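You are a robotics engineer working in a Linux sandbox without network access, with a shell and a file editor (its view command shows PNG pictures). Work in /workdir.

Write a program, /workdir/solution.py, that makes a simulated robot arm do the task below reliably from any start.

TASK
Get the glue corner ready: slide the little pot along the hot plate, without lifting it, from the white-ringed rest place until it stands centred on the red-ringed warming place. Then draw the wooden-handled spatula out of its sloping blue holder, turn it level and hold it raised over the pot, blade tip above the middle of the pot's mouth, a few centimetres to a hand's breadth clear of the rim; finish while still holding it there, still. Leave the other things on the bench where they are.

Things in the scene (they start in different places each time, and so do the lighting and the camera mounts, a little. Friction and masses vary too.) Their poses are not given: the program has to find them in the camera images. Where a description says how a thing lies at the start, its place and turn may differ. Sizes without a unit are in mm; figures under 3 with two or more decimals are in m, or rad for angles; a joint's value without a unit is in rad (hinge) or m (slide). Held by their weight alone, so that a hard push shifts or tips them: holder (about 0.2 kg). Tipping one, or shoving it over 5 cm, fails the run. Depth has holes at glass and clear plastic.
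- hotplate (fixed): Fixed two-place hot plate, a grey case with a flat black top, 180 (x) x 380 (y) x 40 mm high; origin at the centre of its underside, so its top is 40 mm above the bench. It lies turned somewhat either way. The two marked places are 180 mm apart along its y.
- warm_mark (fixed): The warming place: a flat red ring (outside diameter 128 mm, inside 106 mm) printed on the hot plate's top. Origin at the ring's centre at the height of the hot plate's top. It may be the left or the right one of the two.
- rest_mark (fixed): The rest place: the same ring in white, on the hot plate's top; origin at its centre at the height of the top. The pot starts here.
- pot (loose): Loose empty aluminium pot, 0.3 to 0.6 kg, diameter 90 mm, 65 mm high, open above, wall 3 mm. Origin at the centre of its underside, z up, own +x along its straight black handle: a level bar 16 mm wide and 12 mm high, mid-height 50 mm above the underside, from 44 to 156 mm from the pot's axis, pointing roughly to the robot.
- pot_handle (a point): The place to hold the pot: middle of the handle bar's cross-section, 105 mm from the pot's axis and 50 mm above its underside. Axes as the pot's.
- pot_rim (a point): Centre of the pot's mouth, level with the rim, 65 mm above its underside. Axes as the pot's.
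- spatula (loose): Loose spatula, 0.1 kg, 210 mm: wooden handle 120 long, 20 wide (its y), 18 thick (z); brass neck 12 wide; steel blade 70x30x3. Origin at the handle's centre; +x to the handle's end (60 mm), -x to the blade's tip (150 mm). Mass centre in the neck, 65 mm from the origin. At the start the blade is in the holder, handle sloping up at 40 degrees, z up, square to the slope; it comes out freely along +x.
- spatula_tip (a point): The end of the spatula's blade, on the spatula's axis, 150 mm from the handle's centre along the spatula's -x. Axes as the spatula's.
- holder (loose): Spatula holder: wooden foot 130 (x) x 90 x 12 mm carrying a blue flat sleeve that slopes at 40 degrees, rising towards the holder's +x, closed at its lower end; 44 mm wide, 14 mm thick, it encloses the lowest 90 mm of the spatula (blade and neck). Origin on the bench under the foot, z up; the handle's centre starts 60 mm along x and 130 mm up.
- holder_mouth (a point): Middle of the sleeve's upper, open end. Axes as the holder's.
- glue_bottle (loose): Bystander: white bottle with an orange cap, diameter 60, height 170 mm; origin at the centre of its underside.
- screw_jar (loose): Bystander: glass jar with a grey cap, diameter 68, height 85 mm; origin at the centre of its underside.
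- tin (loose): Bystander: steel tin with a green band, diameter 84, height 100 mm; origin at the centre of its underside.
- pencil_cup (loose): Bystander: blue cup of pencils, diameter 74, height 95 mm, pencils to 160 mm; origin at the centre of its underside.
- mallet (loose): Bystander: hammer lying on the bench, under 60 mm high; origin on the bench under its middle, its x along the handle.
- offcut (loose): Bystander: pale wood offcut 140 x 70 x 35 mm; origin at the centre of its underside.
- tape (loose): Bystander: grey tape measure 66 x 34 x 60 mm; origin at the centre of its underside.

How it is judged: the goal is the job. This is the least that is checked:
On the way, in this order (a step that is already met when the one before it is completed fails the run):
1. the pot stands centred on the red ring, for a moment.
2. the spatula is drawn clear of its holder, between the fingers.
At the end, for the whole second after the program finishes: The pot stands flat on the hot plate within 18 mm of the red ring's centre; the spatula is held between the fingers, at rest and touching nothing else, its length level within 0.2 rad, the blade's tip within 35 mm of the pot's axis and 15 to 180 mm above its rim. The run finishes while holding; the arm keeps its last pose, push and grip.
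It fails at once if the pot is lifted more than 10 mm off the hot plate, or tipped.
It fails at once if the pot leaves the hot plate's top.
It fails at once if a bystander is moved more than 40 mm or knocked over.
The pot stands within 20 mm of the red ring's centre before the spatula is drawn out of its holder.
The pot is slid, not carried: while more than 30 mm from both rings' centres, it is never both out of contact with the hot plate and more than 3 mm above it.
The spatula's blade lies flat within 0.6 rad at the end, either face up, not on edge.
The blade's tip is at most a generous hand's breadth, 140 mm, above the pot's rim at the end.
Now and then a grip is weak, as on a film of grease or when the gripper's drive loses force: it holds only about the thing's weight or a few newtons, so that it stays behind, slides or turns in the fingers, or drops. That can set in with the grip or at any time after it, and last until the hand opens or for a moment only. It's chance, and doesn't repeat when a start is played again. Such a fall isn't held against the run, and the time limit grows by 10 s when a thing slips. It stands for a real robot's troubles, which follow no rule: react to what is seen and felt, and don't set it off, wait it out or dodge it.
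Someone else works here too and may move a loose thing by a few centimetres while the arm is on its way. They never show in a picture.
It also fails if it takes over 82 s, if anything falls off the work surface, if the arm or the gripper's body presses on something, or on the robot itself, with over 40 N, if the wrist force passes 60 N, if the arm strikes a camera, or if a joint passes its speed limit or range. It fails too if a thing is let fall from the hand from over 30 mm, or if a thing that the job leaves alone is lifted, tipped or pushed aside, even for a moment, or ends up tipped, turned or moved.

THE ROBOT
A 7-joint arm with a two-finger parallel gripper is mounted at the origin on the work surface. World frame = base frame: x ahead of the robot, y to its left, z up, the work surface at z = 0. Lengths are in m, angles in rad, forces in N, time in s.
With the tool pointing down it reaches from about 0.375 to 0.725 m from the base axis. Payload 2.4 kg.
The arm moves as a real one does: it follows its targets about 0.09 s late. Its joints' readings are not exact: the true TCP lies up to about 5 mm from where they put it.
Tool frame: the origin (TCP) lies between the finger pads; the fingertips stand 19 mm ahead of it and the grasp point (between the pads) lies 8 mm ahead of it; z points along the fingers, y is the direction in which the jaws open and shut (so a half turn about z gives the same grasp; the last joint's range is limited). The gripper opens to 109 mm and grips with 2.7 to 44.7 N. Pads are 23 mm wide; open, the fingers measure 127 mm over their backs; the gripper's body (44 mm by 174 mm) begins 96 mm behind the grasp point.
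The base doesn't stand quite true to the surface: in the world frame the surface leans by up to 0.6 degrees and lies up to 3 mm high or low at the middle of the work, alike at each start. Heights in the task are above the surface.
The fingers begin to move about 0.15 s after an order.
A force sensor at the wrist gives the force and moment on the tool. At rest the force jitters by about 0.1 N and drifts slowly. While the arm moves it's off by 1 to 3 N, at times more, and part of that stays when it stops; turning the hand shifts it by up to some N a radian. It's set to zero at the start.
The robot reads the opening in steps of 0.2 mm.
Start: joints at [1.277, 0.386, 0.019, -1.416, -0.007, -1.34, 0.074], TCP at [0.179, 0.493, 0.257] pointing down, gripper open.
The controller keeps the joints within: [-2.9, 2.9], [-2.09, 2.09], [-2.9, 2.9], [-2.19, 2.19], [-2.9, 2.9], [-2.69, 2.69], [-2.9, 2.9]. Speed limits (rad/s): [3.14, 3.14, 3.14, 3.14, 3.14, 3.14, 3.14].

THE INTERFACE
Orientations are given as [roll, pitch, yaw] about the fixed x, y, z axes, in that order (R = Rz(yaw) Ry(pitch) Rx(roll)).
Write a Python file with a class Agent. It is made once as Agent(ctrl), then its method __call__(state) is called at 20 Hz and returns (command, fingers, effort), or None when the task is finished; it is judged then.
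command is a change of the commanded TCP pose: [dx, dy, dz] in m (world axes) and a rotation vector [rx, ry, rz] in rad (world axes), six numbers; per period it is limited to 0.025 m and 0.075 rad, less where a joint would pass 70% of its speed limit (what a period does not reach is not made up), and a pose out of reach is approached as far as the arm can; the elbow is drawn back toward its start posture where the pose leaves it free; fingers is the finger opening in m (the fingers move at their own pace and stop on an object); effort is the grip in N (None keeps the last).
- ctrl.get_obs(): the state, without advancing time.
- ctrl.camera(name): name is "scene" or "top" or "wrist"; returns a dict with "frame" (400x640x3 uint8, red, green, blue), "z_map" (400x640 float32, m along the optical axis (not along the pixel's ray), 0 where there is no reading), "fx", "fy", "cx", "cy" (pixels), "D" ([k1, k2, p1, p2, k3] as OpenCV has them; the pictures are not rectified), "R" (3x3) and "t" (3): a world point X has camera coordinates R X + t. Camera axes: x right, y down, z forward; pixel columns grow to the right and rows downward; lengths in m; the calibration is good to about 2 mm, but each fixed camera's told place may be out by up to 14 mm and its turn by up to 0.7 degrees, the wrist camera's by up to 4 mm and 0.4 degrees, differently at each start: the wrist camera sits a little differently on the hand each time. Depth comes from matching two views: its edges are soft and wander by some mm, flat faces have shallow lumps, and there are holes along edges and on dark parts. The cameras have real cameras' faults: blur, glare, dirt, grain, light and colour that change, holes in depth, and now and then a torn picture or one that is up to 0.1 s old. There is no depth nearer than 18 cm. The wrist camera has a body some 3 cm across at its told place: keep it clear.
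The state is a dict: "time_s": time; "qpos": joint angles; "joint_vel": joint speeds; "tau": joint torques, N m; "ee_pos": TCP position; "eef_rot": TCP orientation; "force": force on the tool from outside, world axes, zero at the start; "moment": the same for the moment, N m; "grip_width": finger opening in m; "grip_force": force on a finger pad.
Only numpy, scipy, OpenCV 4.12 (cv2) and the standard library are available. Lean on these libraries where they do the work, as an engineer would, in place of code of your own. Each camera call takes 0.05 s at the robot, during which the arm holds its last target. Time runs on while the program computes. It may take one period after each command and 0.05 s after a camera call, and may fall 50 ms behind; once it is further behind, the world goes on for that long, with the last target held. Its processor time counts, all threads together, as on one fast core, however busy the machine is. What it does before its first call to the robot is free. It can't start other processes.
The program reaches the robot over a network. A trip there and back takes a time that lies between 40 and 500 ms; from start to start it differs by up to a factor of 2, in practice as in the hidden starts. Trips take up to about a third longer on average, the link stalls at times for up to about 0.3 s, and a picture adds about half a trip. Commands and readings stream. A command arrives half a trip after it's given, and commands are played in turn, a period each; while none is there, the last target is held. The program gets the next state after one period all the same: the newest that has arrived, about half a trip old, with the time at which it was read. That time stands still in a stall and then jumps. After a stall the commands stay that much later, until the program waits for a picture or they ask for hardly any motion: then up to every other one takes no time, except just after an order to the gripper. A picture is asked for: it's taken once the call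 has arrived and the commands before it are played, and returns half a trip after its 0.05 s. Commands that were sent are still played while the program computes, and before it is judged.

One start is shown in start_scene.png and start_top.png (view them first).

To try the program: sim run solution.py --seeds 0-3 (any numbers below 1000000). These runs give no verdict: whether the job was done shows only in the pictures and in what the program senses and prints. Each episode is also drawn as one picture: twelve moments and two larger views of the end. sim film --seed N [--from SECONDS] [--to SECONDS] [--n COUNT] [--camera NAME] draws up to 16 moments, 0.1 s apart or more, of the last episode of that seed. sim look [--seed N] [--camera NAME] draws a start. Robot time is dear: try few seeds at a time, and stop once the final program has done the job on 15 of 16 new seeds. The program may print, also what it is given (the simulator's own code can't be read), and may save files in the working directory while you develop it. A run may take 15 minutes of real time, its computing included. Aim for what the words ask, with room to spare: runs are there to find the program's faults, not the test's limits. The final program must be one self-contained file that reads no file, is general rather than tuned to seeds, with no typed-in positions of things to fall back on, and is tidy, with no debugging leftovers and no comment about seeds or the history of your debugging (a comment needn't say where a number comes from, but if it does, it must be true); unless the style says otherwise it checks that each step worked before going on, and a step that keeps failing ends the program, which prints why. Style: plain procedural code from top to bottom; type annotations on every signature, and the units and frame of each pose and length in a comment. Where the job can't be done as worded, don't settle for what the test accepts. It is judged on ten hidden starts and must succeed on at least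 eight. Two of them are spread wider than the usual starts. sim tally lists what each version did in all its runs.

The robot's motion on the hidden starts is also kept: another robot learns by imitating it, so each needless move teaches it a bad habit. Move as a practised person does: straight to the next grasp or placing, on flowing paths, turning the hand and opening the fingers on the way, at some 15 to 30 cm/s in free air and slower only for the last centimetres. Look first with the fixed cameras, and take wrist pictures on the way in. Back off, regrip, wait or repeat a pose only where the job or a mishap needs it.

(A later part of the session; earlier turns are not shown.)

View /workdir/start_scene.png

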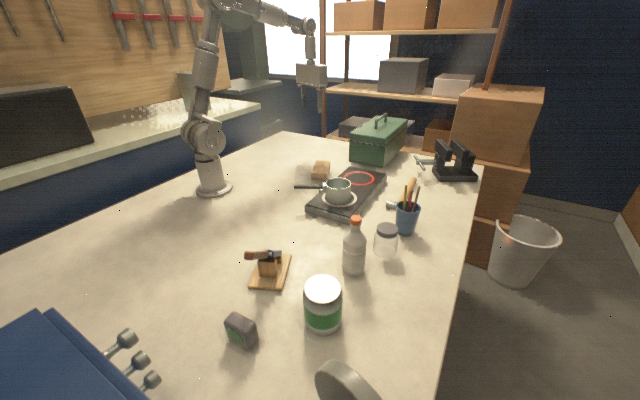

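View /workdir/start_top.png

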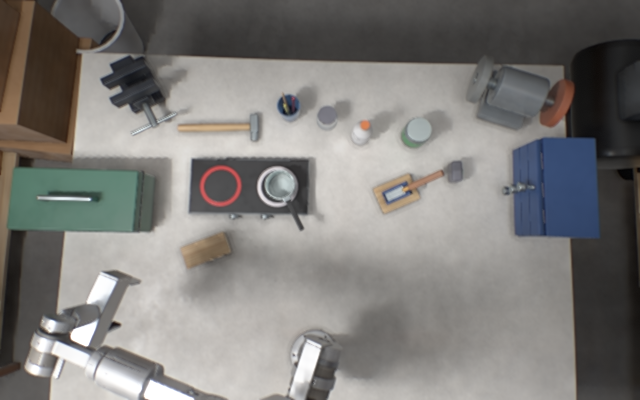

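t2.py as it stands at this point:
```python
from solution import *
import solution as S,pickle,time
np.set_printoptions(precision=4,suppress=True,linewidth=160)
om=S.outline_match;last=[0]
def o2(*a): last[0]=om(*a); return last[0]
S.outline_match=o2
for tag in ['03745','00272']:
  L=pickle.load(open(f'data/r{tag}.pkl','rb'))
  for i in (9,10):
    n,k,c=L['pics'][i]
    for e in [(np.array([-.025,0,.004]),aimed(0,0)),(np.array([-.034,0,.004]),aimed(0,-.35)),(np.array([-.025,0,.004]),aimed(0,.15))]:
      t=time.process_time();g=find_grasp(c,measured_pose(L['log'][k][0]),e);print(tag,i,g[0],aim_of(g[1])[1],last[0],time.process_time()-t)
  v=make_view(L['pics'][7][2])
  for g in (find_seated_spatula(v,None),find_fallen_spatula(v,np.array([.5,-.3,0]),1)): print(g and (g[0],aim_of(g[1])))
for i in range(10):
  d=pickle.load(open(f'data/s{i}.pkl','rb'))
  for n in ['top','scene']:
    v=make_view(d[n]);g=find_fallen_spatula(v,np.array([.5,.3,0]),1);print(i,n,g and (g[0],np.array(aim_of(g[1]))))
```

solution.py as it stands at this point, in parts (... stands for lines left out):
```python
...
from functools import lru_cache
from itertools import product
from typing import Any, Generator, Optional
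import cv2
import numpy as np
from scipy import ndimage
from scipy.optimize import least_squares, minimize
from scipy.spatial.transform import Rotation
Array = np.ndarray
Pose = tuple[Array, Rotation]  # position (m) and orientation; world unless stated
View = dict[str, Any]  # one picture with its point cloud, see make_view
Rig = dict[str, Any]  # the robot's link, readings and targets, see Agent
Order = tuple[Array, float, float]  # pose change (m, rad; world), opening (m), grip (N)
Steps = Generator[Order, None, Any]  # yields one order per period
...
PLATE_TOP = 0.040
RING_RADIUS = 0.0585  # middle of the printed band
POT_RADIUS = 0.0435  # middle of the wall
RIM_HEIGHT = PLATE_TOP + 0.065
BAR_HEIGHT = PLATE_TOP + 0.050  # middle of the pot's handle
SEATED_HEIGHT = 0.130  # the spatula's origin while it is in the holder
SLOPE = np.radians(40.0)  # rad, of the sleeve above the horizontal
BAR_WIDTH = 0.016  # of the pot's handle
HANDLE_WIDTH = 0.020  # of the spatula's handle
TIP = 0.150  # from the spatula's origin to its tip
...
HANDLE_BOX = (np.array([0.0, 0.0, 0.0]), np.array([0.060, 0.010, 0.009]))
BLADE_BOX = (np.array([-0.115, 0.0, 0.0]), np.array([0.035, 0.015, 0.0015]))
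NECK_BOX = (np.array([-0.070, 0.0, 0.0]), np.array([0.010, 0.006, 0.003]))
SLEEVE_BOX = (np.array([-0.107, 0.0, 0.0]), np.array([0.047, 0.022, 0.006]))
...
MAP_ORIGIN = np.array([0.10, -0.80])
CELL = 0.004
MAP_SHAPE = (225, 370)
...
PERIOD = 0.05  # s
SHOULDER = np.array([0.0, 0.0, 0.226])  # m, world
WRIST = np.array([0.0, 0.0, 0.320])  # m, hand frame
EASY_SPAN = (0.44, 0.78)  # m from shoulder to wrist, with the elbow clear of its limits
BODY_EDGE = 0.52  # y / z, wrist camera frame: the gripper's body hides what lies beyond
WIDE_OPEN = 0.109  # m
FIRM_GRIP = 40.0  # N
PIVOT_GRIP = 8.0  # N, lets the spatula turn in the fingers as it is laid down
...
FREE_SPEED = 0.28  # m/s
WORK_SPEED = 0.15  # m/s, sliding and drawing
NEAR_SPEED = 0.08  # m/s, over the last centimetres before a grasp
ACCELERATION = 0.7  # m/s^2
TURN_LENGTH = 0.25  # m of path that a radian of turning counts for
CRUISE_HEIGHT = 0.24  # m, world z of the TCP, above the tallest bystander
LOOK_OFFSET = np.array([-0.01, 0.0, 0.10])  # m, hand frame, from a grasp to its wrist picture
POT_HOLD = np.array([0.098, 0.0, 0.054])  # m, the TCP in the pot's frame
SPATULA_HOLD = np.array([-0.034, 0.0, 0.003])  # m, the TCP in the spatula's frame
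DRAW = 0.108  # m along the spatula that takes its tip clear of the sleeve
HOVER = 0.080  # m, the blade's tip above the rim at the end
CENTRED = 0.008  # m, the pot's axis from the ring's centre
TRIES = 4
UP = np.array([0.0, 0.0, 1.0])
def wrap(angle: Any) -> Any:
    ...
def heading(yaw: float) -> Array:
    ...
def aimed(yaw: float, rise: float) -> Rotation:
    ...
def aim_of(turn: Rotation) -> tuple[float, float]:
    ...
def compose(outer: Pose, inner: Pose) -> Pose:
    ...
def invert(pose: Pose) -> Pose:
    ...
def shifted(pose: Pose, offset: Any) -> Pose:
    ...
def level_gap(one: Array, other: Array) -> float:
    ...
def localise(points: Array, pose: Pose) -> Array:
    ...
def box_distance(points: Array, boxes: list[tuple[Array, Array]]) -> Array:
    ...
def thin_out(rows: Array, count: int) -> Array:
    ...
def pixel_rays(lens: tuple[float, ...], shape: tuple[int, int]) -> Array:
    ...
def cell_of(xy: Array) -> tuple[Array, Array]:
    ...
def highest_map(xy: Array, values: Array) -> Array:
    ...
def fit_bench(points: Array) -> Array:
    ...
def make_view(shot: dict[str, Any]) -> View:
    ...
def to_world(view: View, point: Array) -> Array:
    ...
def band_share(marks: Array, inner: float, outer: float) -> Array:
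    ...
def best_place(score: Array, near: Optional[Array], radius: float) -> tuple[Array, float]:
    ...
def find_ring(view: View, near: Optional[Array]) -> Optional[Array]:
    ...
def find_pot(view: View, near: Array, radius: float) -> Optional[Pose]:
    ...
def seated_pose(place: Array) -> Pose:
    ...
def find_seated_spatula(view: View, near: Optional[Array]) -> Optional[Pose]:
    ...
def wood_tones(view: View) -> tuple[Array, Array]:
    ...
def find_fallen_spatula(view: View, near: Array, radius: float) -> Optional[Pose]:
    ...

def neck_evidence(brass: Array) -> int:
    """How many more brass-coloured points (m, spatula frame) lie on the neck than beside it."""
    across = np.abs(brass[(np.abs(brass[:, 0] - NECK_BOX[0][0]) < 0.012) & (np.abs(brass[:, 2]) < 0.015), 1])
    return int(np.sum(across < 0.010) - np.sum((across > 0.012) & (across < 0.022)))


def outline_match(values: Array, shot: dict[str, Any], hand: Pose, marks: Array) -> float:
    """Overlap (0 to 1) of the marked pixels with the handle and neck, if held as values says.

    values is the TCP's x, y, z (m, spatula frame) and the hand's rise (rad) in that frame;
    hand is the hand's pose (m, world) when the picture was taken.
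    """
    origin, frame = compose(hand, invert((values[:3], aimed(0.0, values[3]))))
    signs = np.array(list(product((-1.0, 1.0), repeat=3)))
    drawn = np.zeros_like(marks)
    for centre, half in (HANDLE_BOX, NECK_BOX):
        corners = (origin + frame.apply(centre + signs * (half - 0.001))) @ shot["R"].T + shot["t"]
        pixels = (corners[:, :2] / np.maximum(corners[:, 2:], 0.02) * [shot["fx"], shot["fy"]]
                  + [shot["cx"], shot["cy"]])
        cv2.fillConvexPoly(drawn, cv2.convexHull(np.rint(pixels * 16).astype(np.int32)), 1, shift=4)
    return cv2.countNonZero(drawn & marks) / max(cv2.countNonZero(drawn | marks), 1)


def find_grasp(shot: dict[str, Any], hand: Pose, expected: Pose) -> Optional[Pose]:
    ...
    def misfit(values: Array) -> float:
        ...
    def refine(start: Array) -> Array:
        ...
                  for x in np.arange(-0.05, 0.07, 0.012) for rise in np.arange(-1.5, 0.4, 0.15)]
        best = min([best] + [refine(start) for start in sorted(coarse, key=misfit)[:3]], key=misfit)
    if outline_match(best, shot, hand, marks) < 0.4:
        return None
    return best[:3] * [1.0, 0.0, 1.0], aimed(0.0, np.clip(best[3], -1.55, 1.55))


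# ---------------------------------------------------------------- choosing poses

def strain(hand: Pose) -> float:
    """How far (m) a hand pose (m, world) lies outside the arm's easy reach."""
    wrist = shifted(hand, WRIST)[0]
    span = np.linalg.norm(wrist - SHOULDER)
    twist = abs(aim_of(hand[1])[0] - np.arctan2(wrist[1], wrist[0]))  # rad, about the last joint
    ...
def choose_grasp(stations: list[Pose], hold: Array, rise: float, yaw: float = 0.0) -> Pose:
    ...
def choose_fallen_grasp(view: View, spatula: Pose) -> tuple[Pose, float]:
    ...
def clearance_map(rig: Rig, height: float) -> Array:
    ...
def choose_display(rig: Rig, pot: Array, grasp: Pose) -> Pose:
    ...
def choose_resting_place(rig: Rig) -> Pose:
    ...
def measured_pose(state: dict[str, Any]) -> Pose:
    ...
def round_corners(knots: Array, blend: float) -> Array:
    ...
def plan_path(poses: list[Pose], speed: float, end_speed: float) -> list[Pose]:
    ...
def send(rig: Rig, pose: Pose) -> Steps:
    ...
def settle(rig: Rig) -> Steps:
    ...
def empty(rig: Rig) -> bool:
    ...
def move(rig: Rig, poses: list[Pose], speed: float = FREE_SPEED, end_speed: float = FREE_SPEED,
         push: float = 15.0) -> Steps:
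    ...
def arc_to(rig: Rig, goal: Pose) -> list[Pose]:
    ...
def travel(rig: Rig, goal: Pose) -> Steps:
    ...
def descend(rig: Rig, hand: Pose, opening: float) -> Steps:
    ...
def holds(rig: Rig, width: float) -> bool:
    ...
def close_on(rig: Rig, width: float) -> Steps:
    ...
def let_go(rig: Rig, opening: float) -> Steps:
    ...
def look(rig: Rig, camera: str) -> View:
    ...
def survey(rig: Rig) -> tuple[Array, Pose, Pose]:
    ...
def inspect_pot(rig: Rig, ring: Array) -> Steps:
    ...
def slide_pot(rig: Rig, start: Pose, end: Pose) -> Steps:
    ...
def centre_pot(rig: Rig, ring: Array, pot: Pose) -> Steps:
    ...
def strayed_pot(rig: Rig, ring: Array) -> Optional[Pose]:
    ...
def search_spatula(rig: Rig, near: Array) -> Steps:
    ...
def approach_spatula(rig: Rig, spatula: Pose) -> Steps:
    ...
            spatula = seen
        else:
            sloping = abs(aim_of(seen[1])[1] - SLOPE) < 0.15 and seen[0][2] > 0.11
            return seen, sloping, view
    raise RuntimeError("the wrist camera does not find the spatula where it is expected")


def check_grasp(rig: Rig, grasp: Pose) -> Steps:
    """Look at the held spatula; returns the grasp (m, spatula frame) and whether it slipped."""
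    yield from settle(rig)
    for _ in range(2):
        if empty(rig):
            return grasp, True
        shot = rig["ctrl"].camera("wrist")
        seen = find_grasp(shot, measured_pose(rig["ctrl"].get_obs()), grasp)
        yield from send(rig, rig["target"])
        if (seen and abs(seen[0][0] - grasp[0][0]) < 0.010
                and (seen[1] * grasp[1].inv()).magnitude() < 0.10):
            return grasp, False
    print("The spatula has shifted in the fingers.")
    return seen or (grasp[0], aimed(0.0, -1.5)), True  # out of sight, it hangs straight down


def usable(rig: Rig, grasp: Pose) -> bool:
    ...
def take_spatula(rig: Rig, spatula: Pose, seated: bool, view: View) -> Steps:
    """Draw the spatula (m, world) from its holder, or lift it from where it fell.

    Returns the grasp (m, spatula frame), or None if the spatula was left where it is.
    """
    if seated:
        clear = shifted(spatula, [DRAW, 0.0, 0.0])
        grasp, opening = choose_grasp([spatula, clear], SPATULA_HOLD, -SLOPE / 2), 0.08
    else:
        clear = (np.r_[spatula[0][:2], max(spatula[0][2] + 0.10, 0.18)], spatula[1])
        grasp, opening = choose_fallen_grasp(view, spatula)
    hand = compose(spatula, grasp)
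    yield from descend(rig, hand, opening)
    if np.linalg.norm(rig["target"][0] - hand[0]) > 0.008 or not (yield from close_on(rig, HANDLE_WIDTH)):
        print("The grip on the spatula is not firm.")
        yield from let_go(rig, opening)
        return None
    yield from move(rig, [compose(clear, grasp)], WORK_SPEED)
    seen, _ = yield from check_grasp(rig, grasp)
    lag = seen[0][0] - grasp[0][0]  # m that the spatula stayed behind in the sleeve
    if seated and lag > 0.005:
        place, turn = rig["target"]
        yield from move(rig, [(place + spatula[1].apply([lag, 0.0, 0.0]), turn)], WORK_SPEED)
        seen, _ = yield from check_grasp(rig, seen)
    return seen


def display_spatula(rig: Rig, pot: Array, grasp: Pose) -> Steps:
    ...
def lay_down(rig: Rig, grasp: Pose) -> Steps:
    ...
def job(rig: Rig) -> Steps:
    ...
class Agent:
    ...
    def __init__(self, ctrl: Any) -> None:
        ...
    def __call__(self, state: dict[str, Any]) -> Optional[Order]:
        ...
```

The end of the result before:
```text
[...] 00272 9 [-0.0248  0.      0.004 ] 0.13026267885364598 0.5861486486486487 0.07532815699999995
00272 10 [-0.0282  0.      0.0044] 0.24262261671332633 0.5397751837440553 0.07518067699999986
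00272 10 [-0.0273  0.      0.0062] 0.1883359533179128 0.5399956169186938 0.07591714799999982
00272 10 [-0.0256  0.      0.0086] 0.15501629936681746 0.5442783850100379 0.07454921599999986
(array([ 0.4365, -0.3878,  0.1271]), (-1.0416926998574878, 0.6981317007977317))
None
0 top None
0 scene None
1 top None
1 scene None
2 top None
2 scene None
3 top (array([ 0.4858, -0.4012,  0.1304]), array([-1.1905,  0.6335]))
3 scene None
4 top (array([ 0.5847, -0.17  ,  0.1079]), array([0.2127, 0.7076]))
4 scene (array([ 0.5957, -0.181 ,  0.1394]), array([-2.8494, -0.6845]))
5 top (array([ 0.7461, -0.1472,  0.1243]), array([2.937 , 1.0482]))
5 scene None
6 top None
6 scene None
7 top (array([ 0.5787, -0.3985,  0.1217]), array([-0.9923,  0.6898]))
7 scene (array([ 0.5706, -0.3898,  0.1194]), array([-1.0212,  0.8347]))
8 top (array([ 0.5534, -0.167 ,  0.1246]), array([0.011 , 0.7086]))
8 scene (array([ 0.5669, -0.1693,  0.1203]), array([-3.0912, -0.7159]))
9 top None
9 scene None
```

```bash
cd /workdir; python3 - <<'E'
s=open('solution.py').read()
a=s.index('def outline_match');b=s.index('# ---------------------------------------------------------------- choosing poses')
s=s[:a]+'''def outlines(shot: dict[str, Any], spatula: Pose) -> list[Array]:
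    """Outlines (pixels) of the handle and the neck of a spatula at a pose (m, world)."""
    signs = np.array(list(product((-1.0, 1.0), repeat=3)))
    hulls = []
    for centre, half in (HANDLE_BOX, NECK_BOX):
        corners = (spatula[0] + spatula[1].apply(centre + signs * half)) @ shot["R"].T + shot["t"]
        pixels = corners[:, :2] / np.maximum(corners[:, 2:], 0.02) * [shot["fx"], shot["fy"]]
        hulls.append(cv2.convexHull(np.float32(pixels + [shot["cx"], shot["cy"]]))[:, 0])
    return hulls


def area_match(hulls: list[Array], marks: Array) -> float:
    """Overlap (0 to 1) of the marked pixels with the inside of the outlines (pixels)."""
    drawn = np.zeros_like(marks)
    for hull in hulls:
        cv2.fillConvexPoly(drawn, np.rint(hull * 16).astype(np.int32), 1, shift=4)
    return cv2.countNonZero(drawn & marks) / max(cv2.countNonZero(drawn | marks), 1)


def edge_match(hulls: list[Array], warmth: Array) -> float:
    """How clearly (-1 to 1) the picture is warmer just inside the outlines (pixels) than outside."""
    starts = np.vstack(hulls)
    sides = np.vstack([np.roll(hull, -1, axis=0) for hull in hulls]) - starts
    lengths = np.linalg.norm(sides, axis=1) + 1e-6
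    outward = (sides[:, ::-1] * [1.5, -1.5] / lengths[:, None])[:, None]
    spots = starts[:, None] + sides[:, None] * np.linspace(0.1, 0.9, 16)[:, None]
    inner, outer = (cv2.remap(warmth, np.float32(at), None, cv2.INTER_LINEAR,
                              borderMode=cv2.BORDER_REPLICATE) for at in (spots - outward, spots + outward))
    return float(np.average(np.tanh((inner - outer) / 0.25).mean(axis=1), weights=np.minimum(lengths, 60)))


def find_grasp(shot: dict[str, Any], hand: Pose, expected: Pose, may_turn: bool) -> Optional[Pose]:
    """The grasp (m, spatula frame) that a wrist picture taken at hand (m, world) shows."""
    view = make_view(shot)
    warmth, hue = wood_tones(view)
    # A held thing is too near to give depth, or else lies between the jaws.
    depth = shot["z_map"].ravel()
    jaws = hand[1].apply([0.0, 1.0, 0.0])
    aside = (view["eye"] - hand[0]) @ jaws + view["rays"] @ jaws * np.where(depth > 0, depth, 0.10)
    marks = (warmth > 0.18) & (hue > 0.1) & (hue < 1.1) & (np.abs(aside) < 0.02) & (depth < 0.23)
    rows = int(shot["cy"] + BODY_EDGE * shot["fy"])
    marks = np.uint8(marks).reshape(view["shape"])[:rows]
    warmth = np.maximum(warmth, 0.0).reshape(view["shape"])[:rows]
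    prior = np.r_[expected[0], aim_of(expected[1])[1]]

    def misfit(values: Array) -> float:
        """Low if the TCP's x, y, z (m) and rise (rad), spatula frame, fit and have changed little."""
        hulls = outlines(shot, compose(hand, invert((values[:3], aimed(0.0, values[3])))))
        change = np.abs(values - prior) @ [0.5, 0.0, 10.0 if may_turn else 2.0, 0.1]
        return change - area_match(hulls, marks) - edge_match(hulls, warmth)

    def refine(start: Array) -> Array:
        """The best such values near start (m, rad; spatula frame)."""
        simplex = np.vstack([start, start + np.diag([0.005, 0.003, 0.004, -0.08 * may_turn])])
        return minimize(misfit, start, method="Nelder-Mead",
                        options={"initial_simplex": simplex, "maxfev": 80}).x

    best = refine(prior)
    if may_turn and (misfit(best) > -0.7 or np.abs(best - prior) @ [10.0, 0.0, 10.0, 1.0] > 0.12):
        coarse = [np.array([x, best[1], prior[2], rise])
                  for x in np.arange(-0.05, 0.07, 0.012) for rise in np.arange(-1.5, 0.4, 0.15)]
        best = min([best] + [refine(start) for start in sorted(coarse, key=misfit)[:3]], key=misfit)
    if misfit(best) > -0.4:
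        return None
    return best[:3], aimed(0.0, np.clip(best[3], -1.55, 1.55))


'''+s[b:]
s=s.replace('''        shot = rig["ctrl"].camera("wrist")
        seen = find_grasp(shot, measured_pose(rig["ctrl"].get_obs()), grasp)
''','''        seen = see_grasp(rig, grasp, may_turn=True)
''')
s=s.replace('''def check_grasp''','''def see_grasp(rig: Rig, expected: Pose, may_turn: bool) -> Optional[Pose]:
    """The grasp (m, spatula frame) in a new wrist picture."""
    shot = rig["ctrl"].camera("wrist")
    return find_grasp(shot, measured_pose(rig["ctrl"].get_obs()), expected, may_turn)


def check_grasp''')
s=s.replace('''    yield from move(rig, [compose(clear, grasp)], WORK_SPEED)
''','''    drawn = compose(clear, grasp)
    grasp = see_grasp(rig, grasp, may_turn=False) or grasp
    yield from move(rig, [drawn], WORK_SPEED)
''')
open('solution.py','w').write(s)
E
cat > t2.py <<'E'
from solution import *
import solution as S,pickle,time
np.set_printoptions(precision=4,suppress=True,linewidth=160)
for tag in ['03745','00272']:
  L=pickle.load(open(f'data/r{tag}.pkl','rb'))
  n,k,c=L['pics'][9]
  g0=find_grasp(c,measured_pose(L['log'][k][0]),(np.array([-.025,0,.004]),aimed(0,0)),False);print(g0[0])
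  n,k,c=L['pics'][10];h=measured_pose(L['log'][k][0])
  for e in [g0,(g0[0]-[.01,0,0],aimed(0,-.35)),(g0[0],aimed(0,.15)),(g0[0]-[.02,0,0],aimed(0,.5))]:
      t=time.process_time();g=find_grasp(c,h,e,True);print(tag,g[0],aim_of(g[1])[1],time.process_time()-t)
E
OPENBLAS_NUM_THREADS=1 python3 t2.py && cat solution.py rec.py > dev.py && sim run dev.py --seeds 5-8
```

```text
[-0.0221 -0.0032  0.0091]
03745 [-0.0234 -0.0033  0.0091] 0.012270215502855899 0.033243618999999947
03745 [-0.0234 -0.0036  0.0089] 0.032929115080080576 0.10166660699999996
03745 [-0.0245 -0.0033  0.0092] 0.0880042997875906 0.030803044999999973
03745 [-0.0365 -0.0041  0.0092] 0.49403776790278564 0.030983315999999927
[-0.0235  0.0007  0.0077]
00272 [-0.0257  0.0012  0.0078] 0.16220409870977745 0.10098625699999997
00272 [-0.026   0.0012  0.0077] 0.1658739112048363 0.10172500700000009
00272 [-0.0258  0.0013  0.0077] 0.1674317180871884 0.032134237000000065
00272 [-0.0271  0.0011  0.0077] 0.2081949895164146 0.1044599610000001
seed 5: ran (17.25 s, 0.2 s of it while the program computed)
  peaks (forces smoothed over 0.04 s; joint_speed as a share of its limit): {'wrist_N': 3.08, 'joint_speed': 0.69}
  printed:
      ring [0.5913 0.0628 0.034 ]
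      pot [0.5717 0.1675 0.0335] 3.071 0.000
      seated_spatula [ 0.6488 -0.2158  0.1256] -0.008 0.698
      ring [0.591  0.0579 0.0367]
      pot [0.57   0.163  0.0356] 3.061 0.000
      ring [0.5917 0.0592 0.036 ]
      pot [0.5904 0.0546 0.0361] 3.059 0.000
    The pot stands 5 mm from the red ring's centre.
      seated_spatula [ 0.6474 -0.219   0.1279] -0.023 0.698
      ring [0.5938 0.0634 0.034 ]
      pot [0.593  0.0614 0.034 ] 3.099 0.000
      grasp [-0.029   0.0017  0.0027] 0.000 -0.349
      grasp [-0.0283  0.002   0.0027] 0.000 -0.278
      grasp [-0.0235  0.0016  0.0033] 0.000 -0.348
    The spatula is held level over the pot.
    q4 -1.75 -0.1 q6 -0.64 q7 1.28 pics 8
    tag 03607 15.675
seed 6: ran (17.47 s, 0.31 s of it while the program computed)
  peaks (forces smoothed over 0.04 s; joint_speed as a share of its limit): {'wrist_N': 4.24, 'joint_speed': 0.53}
  printed:
      ring [ 0.4254 -0.0621  0.039 ]
      pot [0.5259 0.1023 0.0373] 2.499 0.000
      seated_spatula [ 0.5567 -0.2792  0.1325] 0.036 0.698
      ring [ 0.4224 -0.0603  0.0412]
      pot [0.5249 0.0978 0.0397] 2.488 0.000
      ring [ 0.4224 -0.0585  0.0408]
      pot [ 0.4219 -0.0624  0.0408] 2.488 0.000
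    The pot stands 4 mm from the red ring's centre.
      seated_spatula [ 0.5472 -0.2801  0.13  ] 0.034 0.698
      ring [ 0.4265 -0.063   0.0391]
      pot None
      grasp [-0.0308  0.0023  0.0019] 0.000 -0.349
      grasp [-0.0294  0.001   0.0062] 0.000 -0.238
      grasp [-0.0294  0.0005  0.0059] 0.000 -0.245
    The spatula has shifted in the fingers.
      grasp [-0.0289  0.0005  0.0062] 0.000 -0.244
    The spatula is held level over the pot.
    q4 -1.96 -0.89 q6 -0.63 q7 0.78 pics 9
    tag 05892 15.9333
seed 7: ran (22.76 s, 0.11 s of it while the program computed)
  peaks (forces smoothed over 0.04 s; joint_speed as a share of its limit): {'wrist_N': 4.32, 'joint_speed': 0.7}
  printed:
      ring [0.6121 0.1551 0.0377]
      pot [ 0.5983 -0.0021  0.0385] -3.043 0.000
      seated_spatula [ 0.5871 -0.4019  0.1307] -0.864 0.698
      ring [0.602  0.1535 0.0368]
      pot [ 0.5857 -0.0027  0.0386] -3.041 0.000
    The pot's handle slipped.
      ring [0.602  0.1534 0.0367]
      pot [0.5863 0.0156 0.0383] -3.033 0.000
      ring [0.6032 0.1533 0.0374]
      pot [0.6017 0.1564 0.0373] -3.029 0.000
    The pot stands 3 mm from the red ring's centre.
      seated_spatula [ 0.5676 -0.3947  0.1302] -0.985 0.698
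      ring [0.6141 0.1563 0.0371]
      pot [0.6114 0.1635 0.037 ] -2.977 0.000
      grasp [-0.0304 -0.0011  0.0043] 0.000 -0.349
      grasp [-0.0305 -0.0014  0.0092] 0.000 -0.329
      grasp [-0.0286 -0.0014  0.0064] 0.000 -0.311
    The spatula is held level over the pot.
    q4 -1.78 -0.12 q6 -0.66 q7 1.24 pics 9
    tag 03159 21.1917
seed 8: ran (16.97 s, 0.09 s of it while the program computed)
  peaks (forces smoothed over 0.04 s; joint_speed as a share of its limit): {'wrist_N': 3.11, 'joint_speed': 0.56}
  printed:
      ring [0.4528 0.0398 0.0422]
      pot [0.4609 0.2264 0.041 ] -3.126 0.000
      seated_spatula [ 0.5612 -0.1734  0.1338] -0.104 0.698
      ring [0.4473 0.0431 0.0407]
      pot [0.4575 0.227  0.0378] 3.141 0.000
      ring [0.4468 0.0447 0.0389]
      pot [0.4479 0.0415 0.0389] 3.133 0.000
    The pot stands 3 mm from the red ring's centre.
      seated_spatula [ 0.5483 -0.1571  0.128 ] 0.027 0.698
      ring [0.454  0.0391 0.0418]
      pot [0.4472 0.0393 0.0418] -3.124 0.000
      grasp [-0.0261 -0.0014  0.0103] 0.000 -0.349
      grasp [-0.0278 -0.0014  0.0104] 0.000 -0.288
      grasp [-0.0285 -0.002   0.0103] 0.000 -0.302
    The spatula is held level over the pot.
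    q4 -1.98 -0.84 q6 -0.51 q7 0.55 pics 8
    tag 04498 15.4
seed 5 drawn, picture: /workdir/pics/film_16_5.png
seed 6 drawn, picture: /workdir/pics/film_16_6.png
seed 7 drawn, picture: /workdir/pics/film_16_7.png
seed 8 drawn, picture: /workdir/pics/film_16_8.png
4 run
```

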